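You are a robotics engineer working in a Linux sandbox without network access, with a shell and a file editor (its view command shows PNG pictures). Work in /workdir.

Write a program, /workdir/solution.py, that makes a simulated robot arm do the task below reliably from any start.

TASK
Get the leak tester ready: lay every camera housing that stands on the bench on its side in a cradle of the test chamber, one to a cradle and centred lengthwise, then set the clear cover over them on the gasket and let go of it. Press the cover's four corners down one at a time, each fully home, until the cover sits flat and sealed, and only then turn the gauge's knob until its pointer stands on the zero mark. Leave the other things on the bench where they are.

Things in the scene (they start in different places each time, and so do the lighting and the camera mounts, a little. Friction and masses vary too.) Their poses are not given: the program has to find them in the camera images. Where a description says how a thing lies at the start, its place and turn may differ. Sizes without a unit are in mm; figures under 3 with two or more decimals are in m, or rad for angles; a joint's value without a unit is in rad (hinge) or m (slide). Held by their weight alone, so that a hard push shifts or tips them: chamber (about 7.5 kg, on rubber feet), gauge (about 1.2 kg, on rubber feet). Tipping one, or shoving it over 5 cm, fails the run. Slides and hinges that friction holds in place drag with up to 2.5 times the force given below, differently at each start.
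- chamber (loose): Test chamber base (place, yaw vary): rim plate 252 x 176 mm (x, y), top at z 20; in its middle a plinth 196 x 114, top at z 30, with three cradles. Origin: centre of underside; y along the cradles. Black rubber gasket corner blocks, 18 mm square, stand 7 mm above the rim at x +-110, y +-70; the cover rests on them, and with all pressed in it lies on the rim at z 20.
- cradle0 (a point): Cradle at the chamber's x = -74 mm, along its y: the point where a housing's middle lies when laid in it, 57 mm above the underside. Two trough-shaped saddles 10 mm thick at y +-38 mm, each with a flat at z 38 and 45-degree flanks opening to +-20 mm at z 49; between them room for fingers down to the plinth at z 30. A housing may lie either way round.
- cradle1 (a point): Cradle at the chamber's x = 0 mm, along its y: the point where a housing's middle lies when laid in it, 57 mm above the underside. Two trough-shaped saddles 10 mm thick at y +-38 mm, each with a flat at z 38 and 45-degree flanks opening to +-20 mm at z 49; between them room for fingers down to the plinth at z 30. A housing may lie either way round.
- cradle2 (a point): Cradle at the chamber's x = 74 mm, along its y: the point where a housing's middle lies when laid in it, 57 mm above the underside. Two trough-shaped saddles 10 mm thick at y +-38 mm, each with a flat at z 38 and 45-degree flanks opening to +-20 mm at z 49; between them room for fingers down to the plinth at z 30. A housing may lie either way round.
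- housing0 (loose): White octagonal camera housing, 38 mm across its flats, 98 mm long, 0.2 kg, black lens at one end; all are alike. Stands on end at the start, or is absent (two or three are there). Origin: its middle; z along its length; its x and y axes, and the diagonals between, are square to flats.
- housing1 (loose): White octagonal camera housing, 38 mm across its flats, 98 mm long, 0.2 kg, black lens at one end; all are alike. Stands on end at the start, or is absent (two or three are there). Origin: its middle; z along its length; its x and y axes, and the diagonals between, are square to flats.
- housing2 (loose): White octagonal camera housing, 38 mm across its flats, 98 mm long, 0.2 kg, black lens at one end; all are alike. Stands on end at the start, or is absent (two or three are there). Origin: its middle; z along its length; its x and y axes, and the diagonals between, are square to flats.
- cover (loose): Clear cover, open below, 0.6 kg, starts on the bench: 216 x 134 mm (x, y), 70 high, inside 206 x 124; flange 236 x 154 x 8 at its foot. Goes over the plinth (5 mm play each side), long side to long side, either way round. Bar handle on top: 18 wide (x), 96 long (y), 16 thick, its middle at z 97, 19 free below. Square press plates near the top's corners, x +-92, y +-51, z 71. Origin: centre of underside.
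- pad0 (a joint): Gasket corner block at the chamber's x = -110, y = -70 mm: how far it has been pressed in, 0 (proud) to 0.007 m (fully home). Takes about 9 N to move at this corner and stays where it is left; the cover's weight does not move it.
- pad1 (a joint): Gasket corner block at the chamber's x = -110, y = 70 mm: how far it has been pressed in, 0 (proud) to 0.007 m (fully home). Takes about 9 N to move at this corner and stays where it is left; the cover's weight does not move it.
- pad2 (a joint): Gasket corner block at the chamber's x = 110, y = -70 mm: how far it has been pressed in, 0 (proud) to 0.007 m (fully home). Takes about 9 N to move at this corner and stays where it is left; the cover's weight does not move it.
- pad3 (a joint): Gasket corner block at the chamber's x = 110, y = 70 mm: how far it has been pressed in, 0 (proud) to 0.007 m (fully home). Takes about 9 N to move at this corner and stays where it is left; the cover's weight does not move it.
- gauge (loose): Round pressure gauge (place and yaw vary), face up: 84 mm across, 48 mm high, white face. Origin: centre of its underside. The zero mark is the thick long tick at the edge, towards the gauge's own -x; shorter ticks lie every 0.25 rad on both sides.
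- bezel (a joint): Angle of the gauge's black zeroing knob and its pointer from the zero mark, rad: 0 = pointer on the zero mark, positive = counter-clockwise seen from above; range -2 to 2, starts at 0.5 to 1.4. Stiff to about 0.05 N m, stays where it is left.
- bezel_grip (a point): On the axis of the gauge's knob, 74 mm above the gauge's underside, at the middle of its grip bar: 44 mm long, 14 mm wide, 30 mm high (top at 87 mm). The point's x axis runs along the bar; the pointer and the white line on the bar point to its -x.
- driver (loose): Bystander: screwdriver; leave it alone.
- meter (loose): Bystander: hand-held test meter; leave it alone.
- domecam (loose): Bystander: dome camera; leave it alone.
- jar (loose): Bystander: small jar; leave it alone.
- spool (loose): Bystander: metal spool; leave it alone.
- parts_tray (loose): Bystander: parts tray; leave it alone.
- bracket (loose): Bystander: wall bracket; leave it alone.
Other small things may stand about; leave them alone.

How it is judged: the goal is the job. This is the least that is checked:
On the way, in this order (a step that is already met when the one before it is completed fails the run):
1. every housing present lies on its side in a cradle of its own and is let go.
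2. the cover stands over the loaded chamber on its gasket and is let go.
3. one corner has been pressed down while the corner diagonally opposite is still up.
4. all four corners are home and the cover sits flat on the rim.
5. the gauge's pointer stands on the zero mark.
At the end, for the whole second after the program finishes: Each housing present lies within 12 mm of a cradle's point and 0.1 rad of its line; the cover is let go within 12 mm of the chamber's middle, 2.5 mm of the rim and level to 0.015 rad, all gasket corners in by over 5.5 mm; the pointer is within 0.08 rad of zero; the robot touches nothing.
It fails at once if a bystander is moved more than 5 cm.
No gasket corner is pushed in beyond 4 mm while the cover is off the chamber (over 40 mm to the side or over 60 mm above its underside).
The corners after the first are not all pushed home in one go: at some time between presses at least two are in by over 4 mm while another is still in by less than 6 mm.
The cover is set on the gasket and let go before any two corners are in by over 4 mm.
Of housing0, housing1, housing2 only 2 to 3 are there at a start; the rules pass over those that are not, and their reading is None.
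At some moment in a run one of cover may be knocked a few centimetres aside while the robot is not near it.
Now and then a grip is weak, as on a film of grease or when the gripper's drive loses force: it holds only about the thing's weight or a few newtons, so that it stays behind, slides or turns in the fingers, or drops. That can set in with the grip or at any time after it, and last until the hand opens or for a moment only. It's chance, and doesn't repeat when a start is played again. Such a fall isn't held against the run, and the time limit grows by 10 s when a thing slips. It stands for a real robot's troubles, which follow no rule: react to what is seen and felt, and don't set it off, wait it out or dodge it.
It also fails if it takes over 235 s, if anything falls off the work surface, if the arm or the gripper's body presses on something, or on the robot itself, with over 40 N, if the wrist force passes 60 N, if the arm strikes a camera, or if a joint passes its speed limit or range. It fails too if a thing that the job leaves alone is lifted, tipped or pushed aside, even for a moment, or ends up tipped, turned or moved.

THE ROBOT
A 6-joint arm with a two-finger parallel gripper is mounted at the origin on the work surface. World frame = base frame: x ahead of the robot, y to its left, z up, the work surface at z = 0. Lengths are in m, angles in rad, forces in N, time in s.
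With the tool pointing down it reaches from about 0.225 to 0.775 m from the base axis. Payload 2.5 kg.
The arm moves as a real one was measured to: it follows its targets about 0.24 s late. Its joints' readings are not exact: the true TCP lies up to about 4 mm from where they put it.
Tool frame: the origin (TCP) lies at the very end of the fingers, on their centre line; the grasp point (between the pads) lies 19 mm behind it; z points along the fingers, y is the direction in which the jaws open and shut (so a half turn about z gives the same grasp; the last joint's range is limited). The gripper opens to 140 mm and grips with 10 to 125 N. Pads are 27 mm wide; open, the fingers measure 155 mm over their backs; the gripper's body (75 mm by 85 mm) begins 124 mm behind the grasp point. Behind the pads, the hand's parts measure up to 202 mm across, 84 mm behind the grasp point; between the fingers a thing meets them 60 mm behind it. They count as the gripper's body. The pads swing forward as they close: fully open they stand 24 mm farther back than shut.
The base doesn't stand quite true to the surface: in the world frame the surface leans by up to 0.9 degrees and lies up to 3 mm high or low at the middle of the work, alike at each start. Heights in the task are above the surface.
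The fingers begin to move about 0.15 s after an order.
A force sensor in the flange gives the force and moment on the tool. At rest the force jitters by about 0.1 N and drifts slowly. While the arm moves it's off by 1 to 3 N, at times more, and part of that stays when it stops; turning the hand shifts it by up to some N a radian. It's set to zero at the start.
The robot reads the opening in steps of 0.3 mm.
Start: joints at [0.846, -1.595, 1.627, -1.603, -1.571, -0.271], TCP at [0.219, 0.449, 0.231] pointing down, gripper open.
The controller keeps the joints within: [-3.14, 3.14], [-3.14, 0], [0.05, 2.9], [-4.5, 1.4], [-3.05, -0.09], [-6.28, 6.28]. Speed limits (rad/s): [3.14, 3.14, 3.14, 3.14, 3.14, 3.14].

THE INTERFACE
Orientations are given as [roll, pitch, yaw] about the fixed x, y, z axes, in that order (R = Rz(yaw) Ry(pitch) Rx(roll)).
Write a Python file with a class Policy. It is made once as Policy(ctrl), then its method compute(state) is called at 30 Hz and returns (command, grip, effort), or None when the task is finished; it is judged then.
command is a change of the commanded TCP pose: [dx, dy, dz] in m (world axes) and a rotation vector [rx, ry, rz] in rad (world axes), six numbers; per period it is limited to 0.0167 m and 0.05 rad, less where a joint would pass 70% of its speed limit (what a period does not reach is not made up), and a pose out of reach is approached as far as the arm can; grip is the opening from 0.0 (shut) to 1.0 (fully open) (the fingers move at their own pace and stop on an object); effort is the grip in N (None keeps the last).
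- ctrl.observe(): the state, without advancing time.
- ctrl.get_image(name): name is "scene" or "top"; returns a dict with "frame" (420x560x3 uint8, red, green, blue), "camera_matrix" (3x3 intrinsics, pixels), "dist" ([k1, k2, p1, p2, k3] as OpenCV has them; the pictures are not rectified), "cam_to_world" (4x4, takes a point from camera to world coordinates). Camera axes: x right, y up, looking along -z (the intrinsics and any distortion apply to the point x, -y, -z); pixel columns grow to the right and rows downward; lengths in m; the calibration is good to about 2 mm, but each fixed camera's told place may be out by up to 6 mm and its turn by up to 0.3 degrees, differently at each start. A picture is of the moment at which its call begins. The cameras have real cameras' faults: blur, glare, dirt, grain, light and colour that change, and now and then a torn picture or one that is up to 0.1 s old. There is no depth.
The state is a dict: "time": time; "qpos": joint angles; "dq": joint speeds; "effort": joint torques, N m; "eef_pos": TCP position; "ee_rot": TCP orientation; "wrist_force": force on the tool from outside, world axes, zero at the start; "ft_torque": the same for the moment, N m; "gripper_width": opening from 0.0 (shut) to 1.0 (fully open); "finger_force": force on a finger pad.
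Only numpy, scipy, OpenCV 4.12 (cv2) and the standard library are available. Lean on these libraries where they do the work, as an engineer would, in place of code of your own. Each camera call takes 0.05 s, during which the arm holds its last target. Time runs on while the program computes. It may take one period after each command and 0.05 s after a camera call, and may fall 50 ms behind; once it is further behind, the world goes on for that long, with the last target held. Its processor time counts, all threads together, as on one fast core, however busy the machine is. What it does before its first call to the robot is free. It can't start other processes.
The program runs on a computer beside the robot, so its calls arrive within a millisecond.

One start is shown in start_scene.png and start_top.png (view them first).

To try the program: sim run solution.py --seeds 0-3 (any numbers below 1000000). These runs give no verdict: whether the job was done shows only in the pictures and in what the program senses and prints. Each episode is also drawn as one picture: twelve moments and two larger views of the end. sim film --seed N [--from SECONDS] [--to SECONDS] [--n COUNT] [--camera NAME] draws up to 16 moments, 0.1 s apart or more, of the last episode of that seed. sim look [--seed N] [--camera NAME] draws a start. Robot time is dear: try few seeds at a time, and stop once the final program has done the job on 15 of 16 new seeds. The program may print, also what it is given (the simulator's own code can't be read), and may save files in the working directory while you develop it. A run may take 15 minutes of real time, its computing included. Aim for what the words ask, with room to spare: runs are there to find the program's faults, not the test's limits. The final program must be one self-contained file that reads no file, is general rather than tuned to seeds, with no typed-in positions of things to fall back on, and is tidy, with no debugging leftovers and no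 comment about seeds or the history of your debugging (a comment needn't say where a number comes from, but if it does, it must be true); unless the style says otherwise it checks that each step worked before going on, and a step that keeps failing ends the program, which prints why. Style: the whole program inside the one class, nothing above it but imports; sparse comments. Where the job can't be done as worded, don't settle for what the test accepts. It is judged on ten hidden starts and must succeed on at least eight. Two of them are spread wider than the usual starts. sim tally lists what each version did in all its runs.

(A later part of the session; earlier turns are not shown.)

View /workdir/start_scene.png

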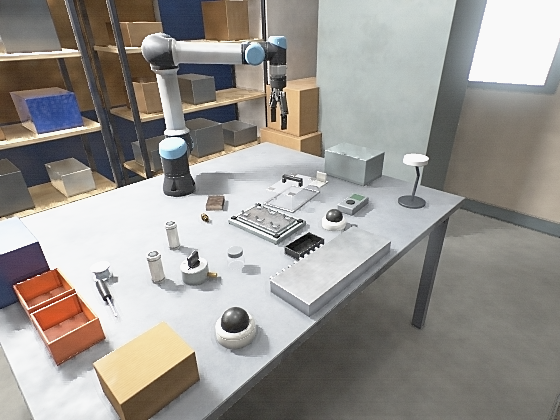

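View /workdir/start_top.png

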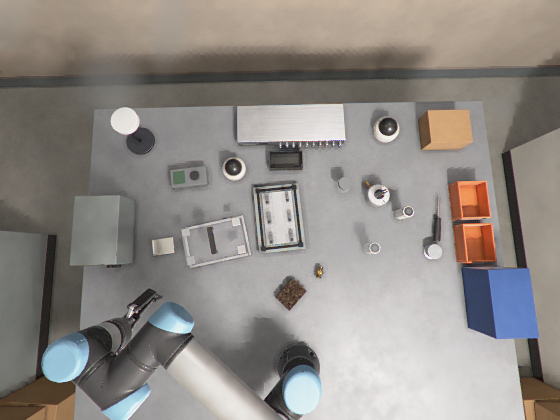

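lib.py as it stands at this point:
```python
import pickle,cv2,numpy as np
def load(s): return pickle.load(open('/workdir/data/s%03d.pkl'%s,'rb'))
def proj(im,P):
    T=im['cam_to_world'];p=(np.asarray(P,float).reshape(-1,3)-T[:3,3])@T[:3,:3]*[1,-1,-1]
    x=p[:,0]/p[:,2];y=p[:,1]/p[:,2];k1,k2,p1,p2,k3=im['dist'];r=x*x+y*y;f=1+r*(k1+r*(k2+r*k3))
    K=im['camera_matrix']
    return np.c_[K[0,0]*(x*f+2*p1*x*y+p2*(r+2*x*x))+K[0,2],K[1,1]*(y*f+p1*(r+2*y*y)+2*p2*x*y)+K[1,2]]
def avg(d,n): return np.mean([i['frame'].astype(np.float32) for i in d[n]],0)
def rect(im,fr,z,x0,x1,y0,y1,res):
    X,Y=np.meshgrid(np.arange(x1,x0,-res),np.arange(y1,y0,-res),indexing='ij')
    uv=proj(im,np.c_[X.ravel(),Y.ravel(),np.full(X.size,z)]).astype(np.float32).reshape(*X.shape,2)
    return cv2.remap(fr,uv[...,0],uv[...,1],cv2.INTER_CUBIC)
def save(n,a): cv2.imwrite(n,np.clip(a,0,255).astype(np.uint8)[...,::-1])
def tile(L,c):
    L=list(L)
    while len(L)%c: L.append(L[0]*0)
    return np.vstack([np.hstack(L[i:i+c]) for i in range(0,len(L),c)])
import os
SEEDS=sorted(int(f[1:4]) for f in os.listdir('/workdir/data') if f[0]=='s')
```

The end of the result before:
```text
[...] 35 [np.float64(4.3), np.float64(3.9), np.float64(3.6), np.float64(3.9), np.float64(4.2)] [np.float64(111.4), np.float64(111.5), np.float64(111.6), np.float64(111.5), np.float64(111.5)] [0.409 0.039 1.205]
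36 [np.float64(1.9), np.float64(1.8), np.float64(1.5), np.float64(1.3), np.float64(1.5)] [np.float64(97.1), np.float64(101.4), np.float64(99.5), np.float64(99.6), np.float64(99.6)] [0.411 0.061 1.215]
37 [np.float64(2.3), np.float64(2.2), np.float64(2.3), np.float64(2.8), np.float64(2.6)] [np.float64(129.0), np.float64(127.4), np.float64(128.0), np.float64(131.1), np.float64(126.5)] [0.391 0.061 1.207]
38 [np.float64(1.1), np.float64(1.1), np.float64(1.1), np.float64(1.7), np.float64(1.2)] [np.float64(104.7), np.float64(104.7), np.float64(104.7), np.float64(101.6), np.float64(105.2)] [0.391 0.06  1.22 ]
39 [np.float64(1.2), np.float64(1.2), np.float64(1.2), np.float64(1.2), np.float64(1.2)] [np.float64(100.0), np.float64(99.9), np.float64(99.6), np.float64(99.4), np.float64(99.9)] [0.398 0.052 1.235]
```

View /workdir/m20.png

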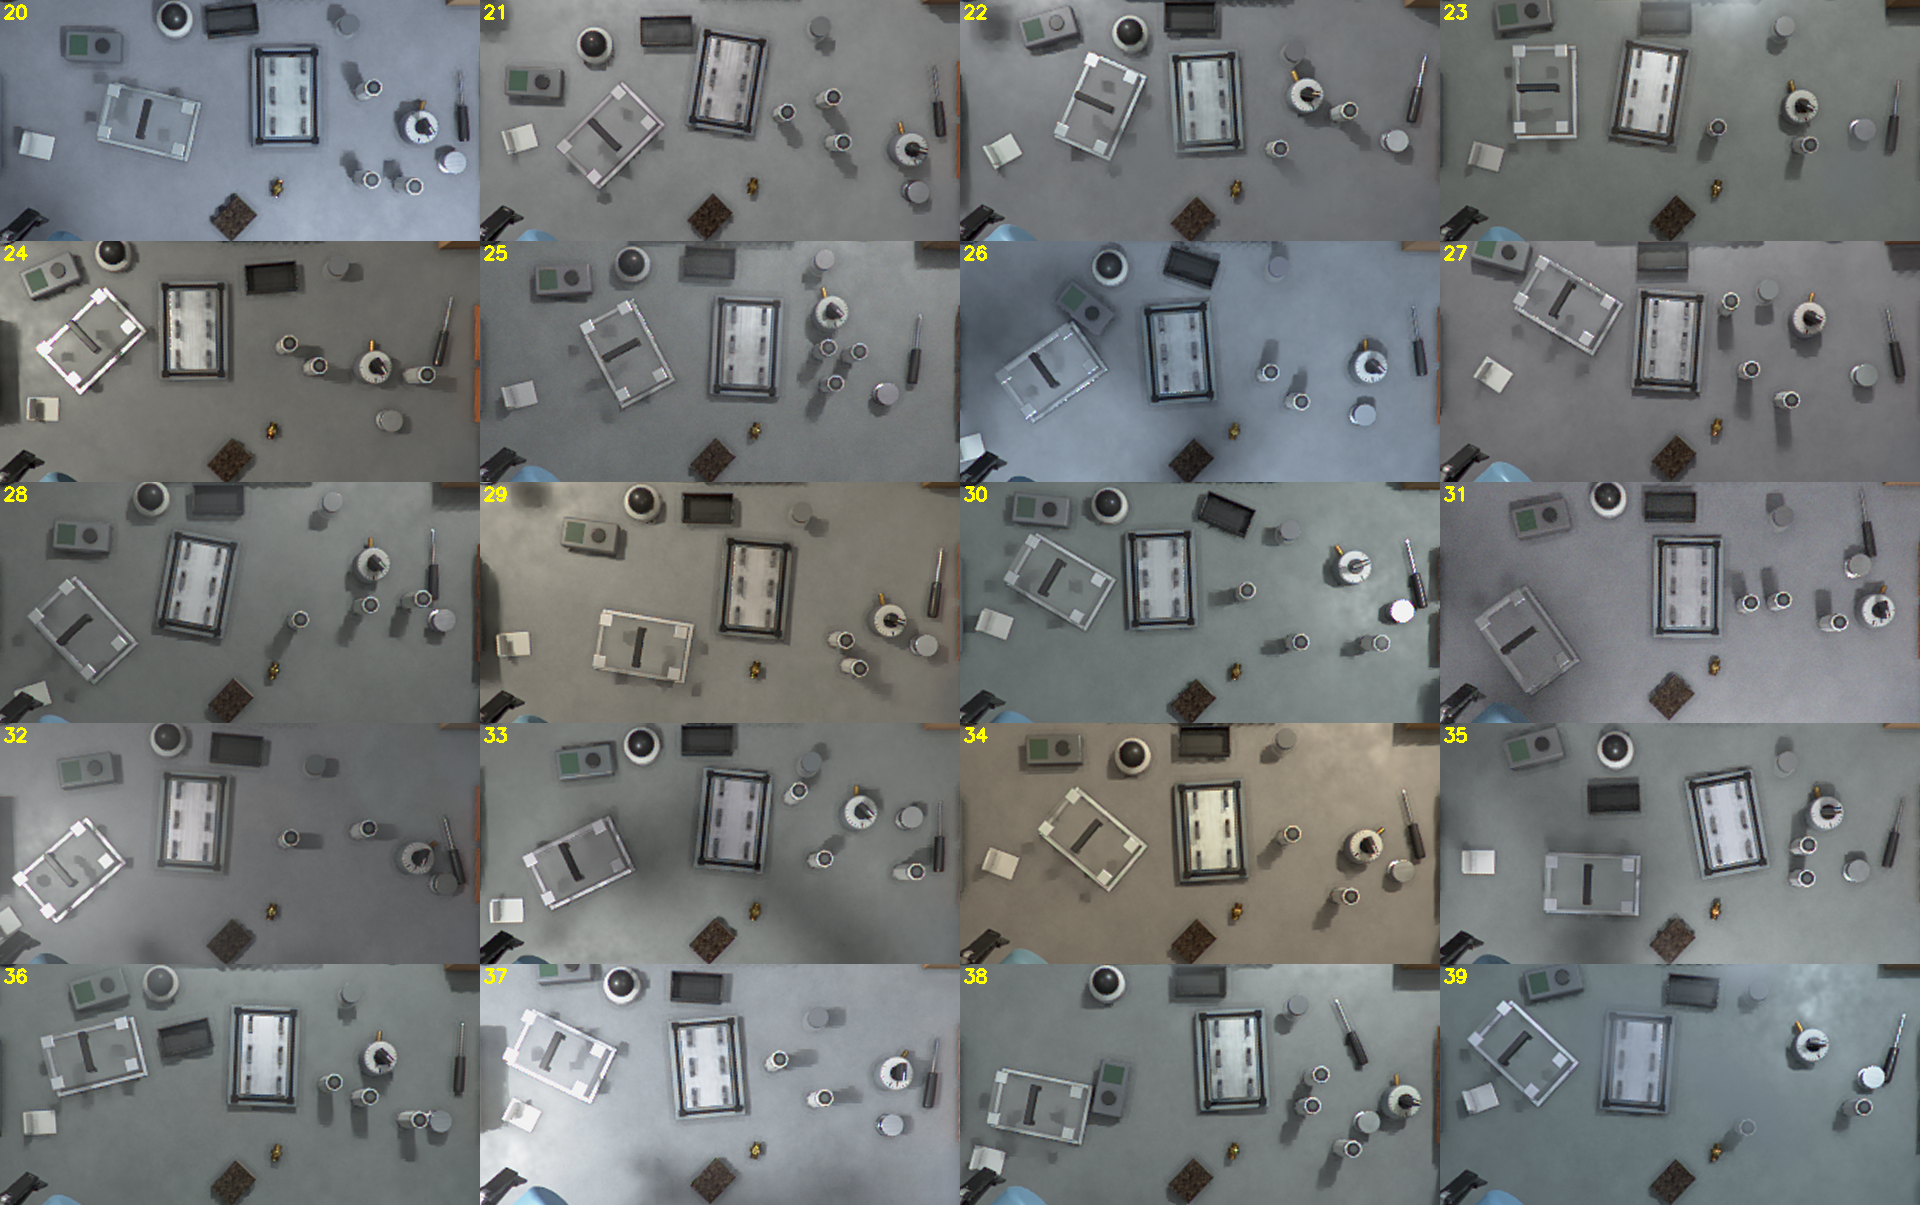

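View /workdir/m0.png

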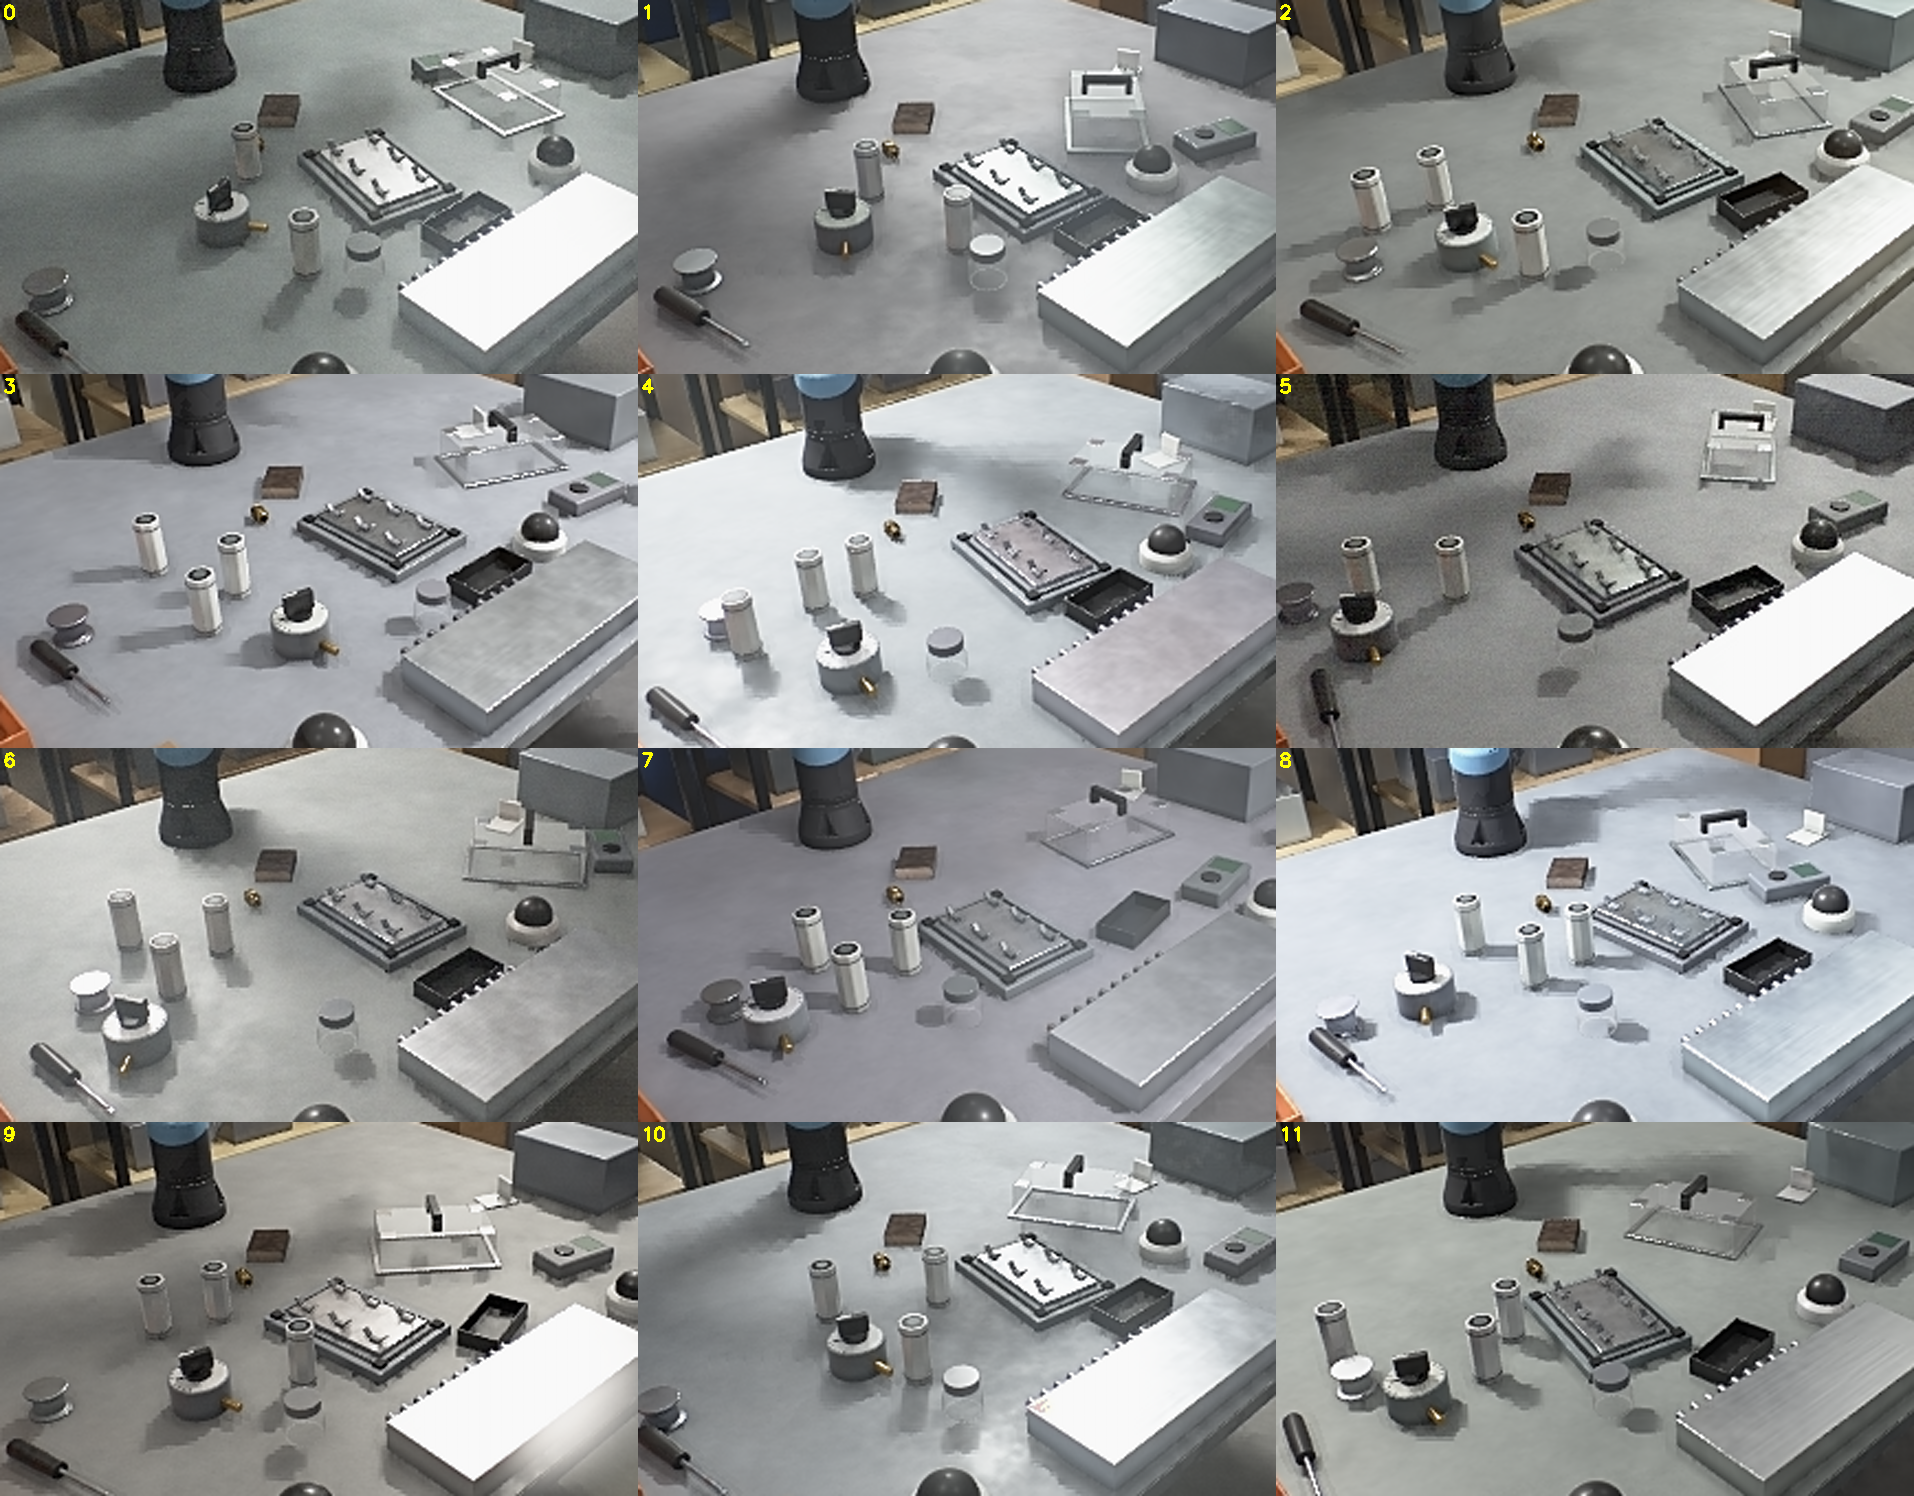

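```bash
cd /workdir; python3 - <<'E'
from lib import *
L=[]
for s in (11,20,14):
  d=load(s)
  for n in ('top','scene'):
    f=[i['frame'].astype(float) for i in d[n]]
    L.append(128+3*(f[0]-f[2]))
save('m0.png',tile(L,3))
L=[]
for s in (39,17,19,11,32,36,25,9):
  d=load(s)
  a=avg(d,'top')[150:290,310:470];L.append(cv2.resize(a,(480,420),interpolation=cv2.INTER_CUBIC))
  a=avg(d,'scene')[190:330,90:250];L.append(cv2.resize(a,(480,420),interpolation=cv2.INTER_CUBIC))
save('m1.png',tile(L,4))
E
```

View /workdir/m0.png

View /workdir/m1.png

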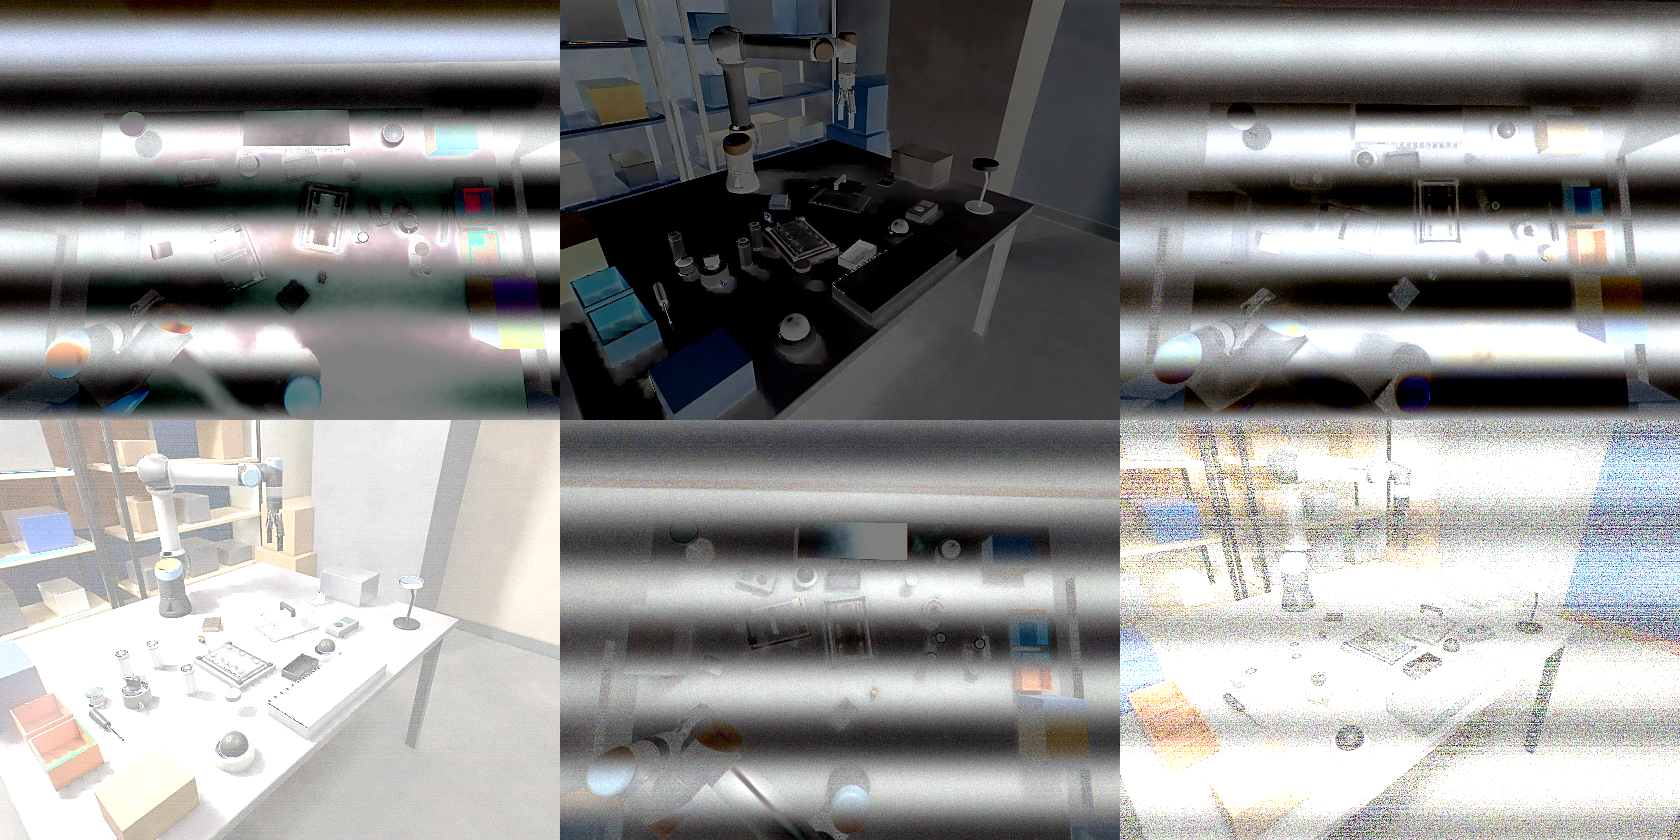

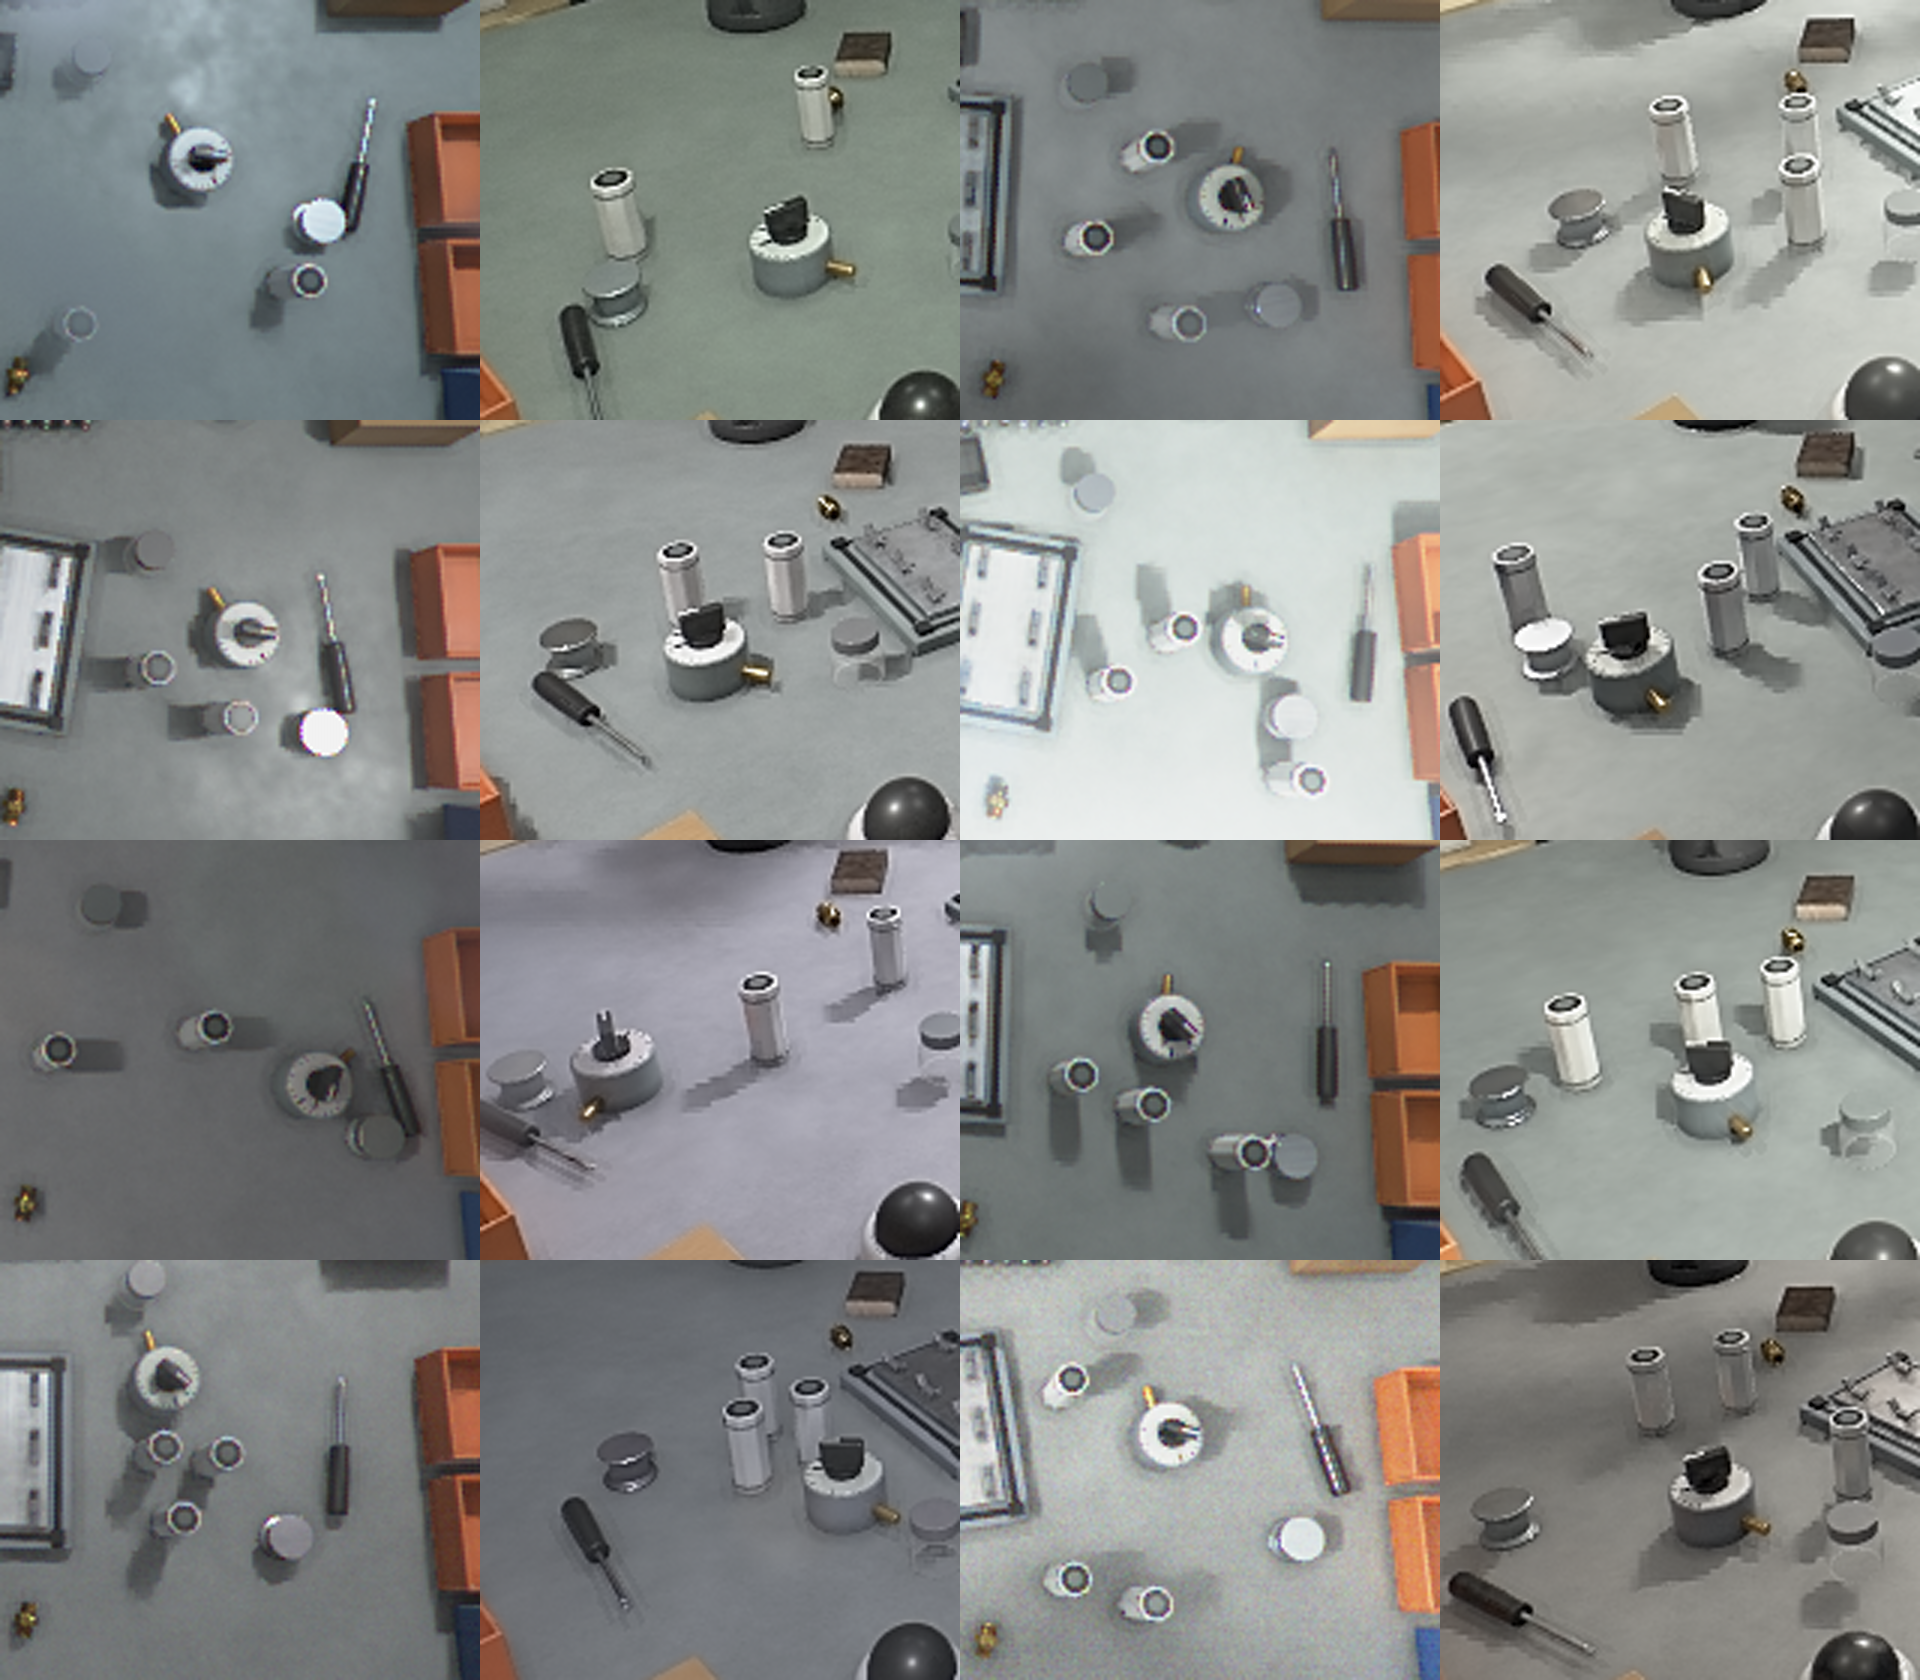

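```bash
cd /workdir; cat > p1.py <<'E'
from lib import *
from scipy.optimize import minimize
import time
def view(d,n):
    im=dict(d[n][0]);im['rgb']=avg(d,n);im['log']=np.log(im['rgb'].mean(2)+10).astype(np.float32);return im
def line(a,b,z,off,step=10):
    a=np.array(a,float);b=np.array(b,float);L=np.linalg.norm(b-a);n=max(1,round(L/step));t=(np.arange(n)+.5)/n
    p=a+t[:,None]*(b-a);nr=np.array([(b-a)[1],-(b-a)[0]])/L
    return np.stack([np.c_[p+off*nr,np.full(n,z)],np.c_[p-off*nr,np.full(n,z)]],1)/1000
def box(hx,hy,z,off,c=(0,0),step=10):
    q=np.array([[hx,-hy],[hx,hy],[-hx,hy],[-hx,-hy]])+c
    return np.vstack([line(q[i],q[(i+1)%4],z,off,step) for i in range(4)])
def ring(ra,rb,z,n=24):
    t=np.arange(n)*2*np.pi/n;u=np.c_[np.cos(t),np.sin(t)]
    return np.stack([np.c_[ra*u,np.full(n,z)],np.c_[rb*u,np.full(n,z)]],1)/1000
def place(P,p):
    c,s=np.cos(p[2]),np.sin(p[2]);return P@np.array([[c,s,0],[-s,c,0],[0,0,1]])+[p[0],p[1],0]
def samp(im,P,key='log'):
    from scipy.ndimage import map_coordinates
    uv=proj(im,P);return map_coordinates(im[key],uv.T[::-1],order=1,mode='nearest').reshape(P.shape[:-1])
def search(im,M,yaws,reg,res=.004,c=.1):
    x=np.arange(reg[0],reg[1],res);y=np.arange(reg[2],reg[3],res);m=int(np.hypot(M[...,0],M[...,1]).max()/res)+2
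    X,Y=np.meshgrid(x[0]+res*np.arange(-m,len(x)+m),y[0]+res*np.arange(-m,len(y)+m),indexing='ij')
    pl={z:samp(im,np.dstack([X,Y,X*0+z])) for z in np.unique(M[...,2])}
    S=np.zeros((len(yaws),len(x),len(y)),np.float32)
    for k,a in enumerate(yaws):
        I=np.rint(place(M,(0,0,a))[...,:2]/res).astype(int)+m
        for (i,j),z in zip(I,M[...,2]):
            S[k]+=np.tanh((pl[z[0]][i[0]:i[0]+len(x),i[1]:i[1]+len(y)]-pl[z[1]][j[0]:j[0]+len(x),j[1]:j[1]+len(y)])/c)
    return S/len(M),x,y
def refine(im,M,p,c=.1):
    sc=np.array([.002,.002,.02])
    def f(u):
        v=samp(im,place(M,p+u*sc));return -np.arcsinh((v[:,0]-v[:,1])/c).mean()
    r=minimize(f,np.zeros(3),method='Nelder-Mead',options=dict(initial_simplex=np.vstack([np.zeros(3),np.eye(3)]),xatol=.02,fatol=1e-4))
    return p+r.x*sc,-r.fun
def best(S,x,y,yaws):
    k,i,j=np.unravel_index(S.argmax(),S.shape);return np.array([x[i],y[j],yaws[k]]),S.max()
def patch(im,p,z,hx,hy,res=.0005):
    X,Y=np.meshgrid(np.arange(hx,-hx,-res),np.arange(hy,-hy,-res),indexing='ij')
    uv=proj(im,place(np.dstack([X,Y,X*0+z]),p)).astype(np.float32).reshape(*X.shape,2)
    return cv2.remap(im['rgb'],uv[...,0],uv[...,1],cv2.INTER_CUBIC)
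if __name__=='__main__':
  CH=np.vstack([box(114,74,24,4,step=20),box(105,65,24,-5,step=20)])
  CO=np.vstack([box(118,77,8,-4,step=16),box(105,64,8,5,step=16),box(9,48,105,4,step=6)]+[box(12,12,71,-4,(a*92,b*51),12) for a in(-1,1) for b in(-1,1)])
  GA=np.vstack([ring(36,48,48),ring(30,8,48,12)])
  HO=np.vstack([ring(17,10,98,16),ring(17,24,98,16)])
  R={};A={k:[] for k in 'abcd'}
  for s in SEEDS:
    d=load(s);im=view(d,'top');t=time.time();r={}
    ya=np.arange(-np.pi/2,np.pi/2,.07)
    for k,M,ys,reg in(('ch',CH,ya,(.3,.75,-.3,.3)),('co',CO,ya,(.25,.75,0,.55)),('ga',GA,[0],(.25,.8,-.6,0))):
        p,c=best(*search(im,M,ys,reg),ys);p,c2=refine(im,M,p);r[k]=p;print(s,k,p.round(3),round(c,2),end=' ')
    S,x,y=search(im,HO,[0],(.25,.8,-.6,0),.002);H=[];sc=[]
    for i in range(4):
        p,c=best(S,x,y,[0]);S[0][np.hypot(x[:,None]-p[0],y-p[1])<.03]=0;sc.append(round(float(c),2))
        if c>.55: p=refine(im,HO,p)[0];p[2]=0;H.append(p)
    r['ho']=H;print(sc,round(time.time()-t,2));R[s]=r
    A['a'].append(patch(im,r['ch'],.025,.15,.1));A['b'].append(patch(im,r['co'],.008,.15,.1))
  pickle.dump(R,open('R.pkl','wb'))
  save('m0.png',1.3*np.hstack([np.mean(A[k],0) for k in 'ab']))
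E
python3 p1.py
```

View /workdir/m0.png

```text
0 ch [ 0.569 -0.005 -0.198] 0.96 0 co [ 0.522  0.361 -0.199] 0.79 0 ga [ 0.51  -0.265  0.053] 1.0 [0.83, 0.73, 0.55, 0.52] 0.23
1 ch [ 0.576 -0.001 -0.09 ] 0.99 1 co [ 0.517  0.287 -0.797] 0.75 1 ga [ 0.493 -0.278  0.113] 1.0 [0.94, 0.72, 0.51, 0.5] 0.21
2 ch [ 0.554  0.018 -0.163] 0.92 2 co [ 0.543  0.333 -0.51 ] 0.83 2 ga [ 0.526 -0.338 -0.04 ] 1.0 [0.93, 0.88, 0.82, 0.57] 0.22
3 ch [0.533 0.023 0.028] 0.96 3 co [0.491 0.4   1.172] 0.82 3 ga [ 0.669 -0.258 -0.019] 1.0 [0.79, 0.65, 0.65, 0.54] 0.22
4 ch [ 0.572  0.024 -0.17 ] 0.98 4 co [0.511 0.35  0.424] 0.68 4 ga [ 0.608 -0.348  0.052] 1.0 [0.79, 0.67, 0.66, 0.55] 0.21
5 ch [ 0.54  -0.092 -0.089] 1.0 5 co [ 0.395  0.415 -0.882] 0.73 5 ga [ 0.459 -0.443  0.031] 0.98 [0.94, 0.86, 0.51, 0.44] 0.21
6 ch [ 0.54   0.026 -0.046] 0.91 6 co [0.583 0.376 0.636] 0.65 6 ga [ 0.549 -0.43  -0.091] 1.0 [0.76, 0.69, 0.67, 0.53] 0.22
7 ch [ 0.579 -0.062 -0.111] 0.95 7 co [0.445 0.357 1.421] 0.78 7 ga [ 0.512 -0.421  0.085] 0.99 [0.78, 0.71, 0.68, 0.5] 0.22
8 ch [0.531 0.016 0.108] 1.0 8 co [ 0.413  0.291 -0.404] 0.76 8 ga [ 0.457 -0.381  0.003] 1.0 [0.8, 0.68, 0.67, 0.44] 0.21
9 ch [ 0.597 -0.048  0.119] 0.96 9 co [0.494 0.238 0.907] 0.66 9 ga [ 0.581 -0.322  0.002] 0.99 [0.86, 0.67, 0.66, 0.49] 0.22
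10 ch [ 0.564  0.067 -0.148] 0.96 10 co [0.41  0.328 0.489] 0.78 10 ga [ 0.542 -0.278  0.026] 0.99 [0.84, 0.74, 0.67, 0.51] 0.22
11 ch [ 0.538 -0.101 -0.189] 0.97 11 co [0.4   0.232 0.399] 0.63 11 ga [ 0.515 -0.41   0.044] 0.86 [0.68, 0.65, 0.57, 0.53] 0.22
12 ch [ 0.553 -0.077 -0.132] 0.89 12 co [ 0.588  0.304 -1.156] 0.84 12 ga [ 0.481 -0.423  0.044] 0.98 [0.87, 0.72, 0.51, 0.49] 0.22
13 ch [ 0.544  0.019 -0.096] 0.98 13 co [0.494 0.273 1.401] 0.78 13 ga [ 0.518 -0.334 -0.008] 1.0 [0.75, 0.64, 0.51, 0.49] 0.21
14 ch [0.559 0.014 0.144] 0.86 14 co [ 0.577  0.284 -1.313] 0.8 14 ga [ 0.636 -0.304  0.021] 0.99 [0.95, 0.94, 0.94, 0.48] 0.22
15 ch [ 0.558  0.141 -0.179] 0.99 15 co [0.435 0.392 0.096] 0.8 15 ga [ 0.528 -0.385  0.021] 0.99 [0.93, 0.89, 0.53, 0.45] 0.21
17 ch [ 0.553 -0.011 -0.053] 0.95 17 co [ 0.406  0.237 -0.29 ] 0.83 17 ga [ 0.547 -0.367  0.094] 0.98 [0.91, 0.86, 0.78, 0.5] 0.22
18 ch [ 0.578  0.055 -0.168] 0.98 18 co [0.498 0.432 0.729] 0.62 18 ga [ 0.599 -0.306  0.075] 1.0 [0.8, 0.79, 0.74, 0.51] 0.22
19 ch [ 0.556 -0.084 -0.173] 0.99 19 co [0.605 0.383 1.143] 0.78 19 ga [ 0.546 -0.368 -0.037] 0.98 [0.88, 0.76, 0.52, 0.5] 0.22
20 ch [ 0.559 -0.116  0.006] 0.94 20 co [0.498 0.23  1.338] 0.67 20 ga [ 0.484 -0.443  0.011] 1.0 [0.84, 0.84, 0.67, 0.44] 0.22
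21 ch [ 0.599 -0.018 -0.166] 0.97 21 co [ 0.463  0.277 -0.796] 0.81 21 ga [ 0.426 -0.467 -0.049] 0.92 [0.87, 0.7, 0.68, 0.53] 0.22
22 ch [ 0.549 -0.014  0.062] 0.9 22 co [ 0.537  0.253 -0.409] 0.82 22 ga [ 0.56  -0.26   0.118] 1.0 [0.88, 0.86, 0.5, 0.5] 0.22
23 ch [ 0.571  0.077 -0.168] 0.95 23 co [0.572 0.34  0.012] 0.82 23 ga [ 0.532 -0.297 -0.069] 0.99 [0.77, 0.71, 0.47, 0.41] 0.22
24 ch [0.578 0.117 0.006] 0.9 24 co [ 0.554  0.374 -0.809] 0.82 24 ga [ 0.486 -0.329 -0.013] 1.0 [0.94, 0.89, 0.84, 0.48] 0.23
25 ch [ 0.539 -0.067 -0.045] 0.93 25 co [0.521 0.235 0.479] 0.83 25 ga [ 0.62  -0.275  0.033] 0.98 [0.9, 0.86, 0.74, 0.47] 0.22
26 ch [0.521 0.053 0.081] 0.93 26 co [ 0.475  0.373 -0.943] 0.68 26 ga [ 0.485 -0.42  -0.05 ] 0.99 [0.89, 0.87, 0.46, 0.42] 0.21
27 ch [ 0.553  0.029 -0.068] 0.91 27 co [0.642 0.282 1.032] 0.84 27 ga [ 0.603 -0.315 -0.035] 1.0 [0.88, 0.82, 0.79, 0.59] 0.22
28 ch [ 0.546  0.107 -0.18 ] 0.95 28 co [0.43  0.395 0.752] 0.83 28 ga [ 0.593 -0.327  0.103] 0.95 [0.94, 0.86, 0.84, 0.4] 0.23
29 ch [ 0.537 -0.085 -0.091] 1.0 29 co [0.39  0.194 1.406] 0.78 29 ga [ 0.454 -0.416  0.122] 0.96 [0.85, 0.76, 0.47, 0.45] 0.21
30 ch [0.559 0.098 0.036] 0.99 30 co [0.553 0.352 1.035] 0.84 30 ga [ 0.587 -0.377  0.043] 0.92 [0.91, 0.88, 0.85, 0.51] 0.22
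31 ch [ 0.538 -0.019 -0.016] 0.97 31 co [0.405 0.385 0.622] 0.66 31 ga [ 0.479 -0.486  0.022] 0.99 [0.91, 0.83, 0.82, 0.52] 0.21
32 ch [ 0.554  0.12  -0.071] 0.86 32 co [ 0.434  0.429 -0.859] 0.79 32 ga [ 0.462 -0.436 -0.021] 0.95 [0.78, 0.77, 0.47, 0.41] 0.22
33 ch [ 0.558 -0.033 -0.101] 0.98 33 co [ 0.452  0.355 -1.127] 0.84 33 ga [ 0.575 -0.344 -0.049] 1.0 [0.95, 0.93, 0.93, 0.54] 0.22
34 ch [ 0.534 -0.028  0.057] 0.96 34 co [0.512 0.271 0.87 ] 0.88 34 ga [ 0.492 -0.407  0.049] 0.99 [0.8, 0.67, 0.53, 0.49] 0.22
35 ch [ 0.549 -0.118  0.178] 0.99 35 co [ 0.398  0.221 -1.601] 0.78 35 ga [ 0.574 -0.358 -0.046] 0.99 [0.89, 0.77, 0.57, 0.53] 0.22
36 ch [ 0.571 -0.059 -0.035] 0.99 36 co [ 0.573  0.366 -1.33 ] 0.79 36 ga [ 0.563 -0.345  0.015] 0.99 [0.84, 0.83, 0.83, 0.52] 0.22
37 ch [0.544 0.034 0.086] 0.93 37 co [0.573 0.401 1.126] 0.67 37 ga [ 0.527 -0.432 -0.091] 0.99 [0.91, 0.78, 0.51, 0.51] 0.21
38 ch [ 0.565 -0.081  0.055] 0.97 38 co [0.446 0.401 1.379] 0.84 38 ga [ 0.459 -0.501  0.073] 0.9 [0.94, 0.94, 0.83, 0.5] 0.22
39 ch [ 0.557  0.107 -0.082] 0.87 39 co [0.58  0.394 0.824] 0.85 39 ga [ 0.595 -0.326  0.054] 0.96 [0.77, 0.77, 0.4, 0.39] 0.22
```

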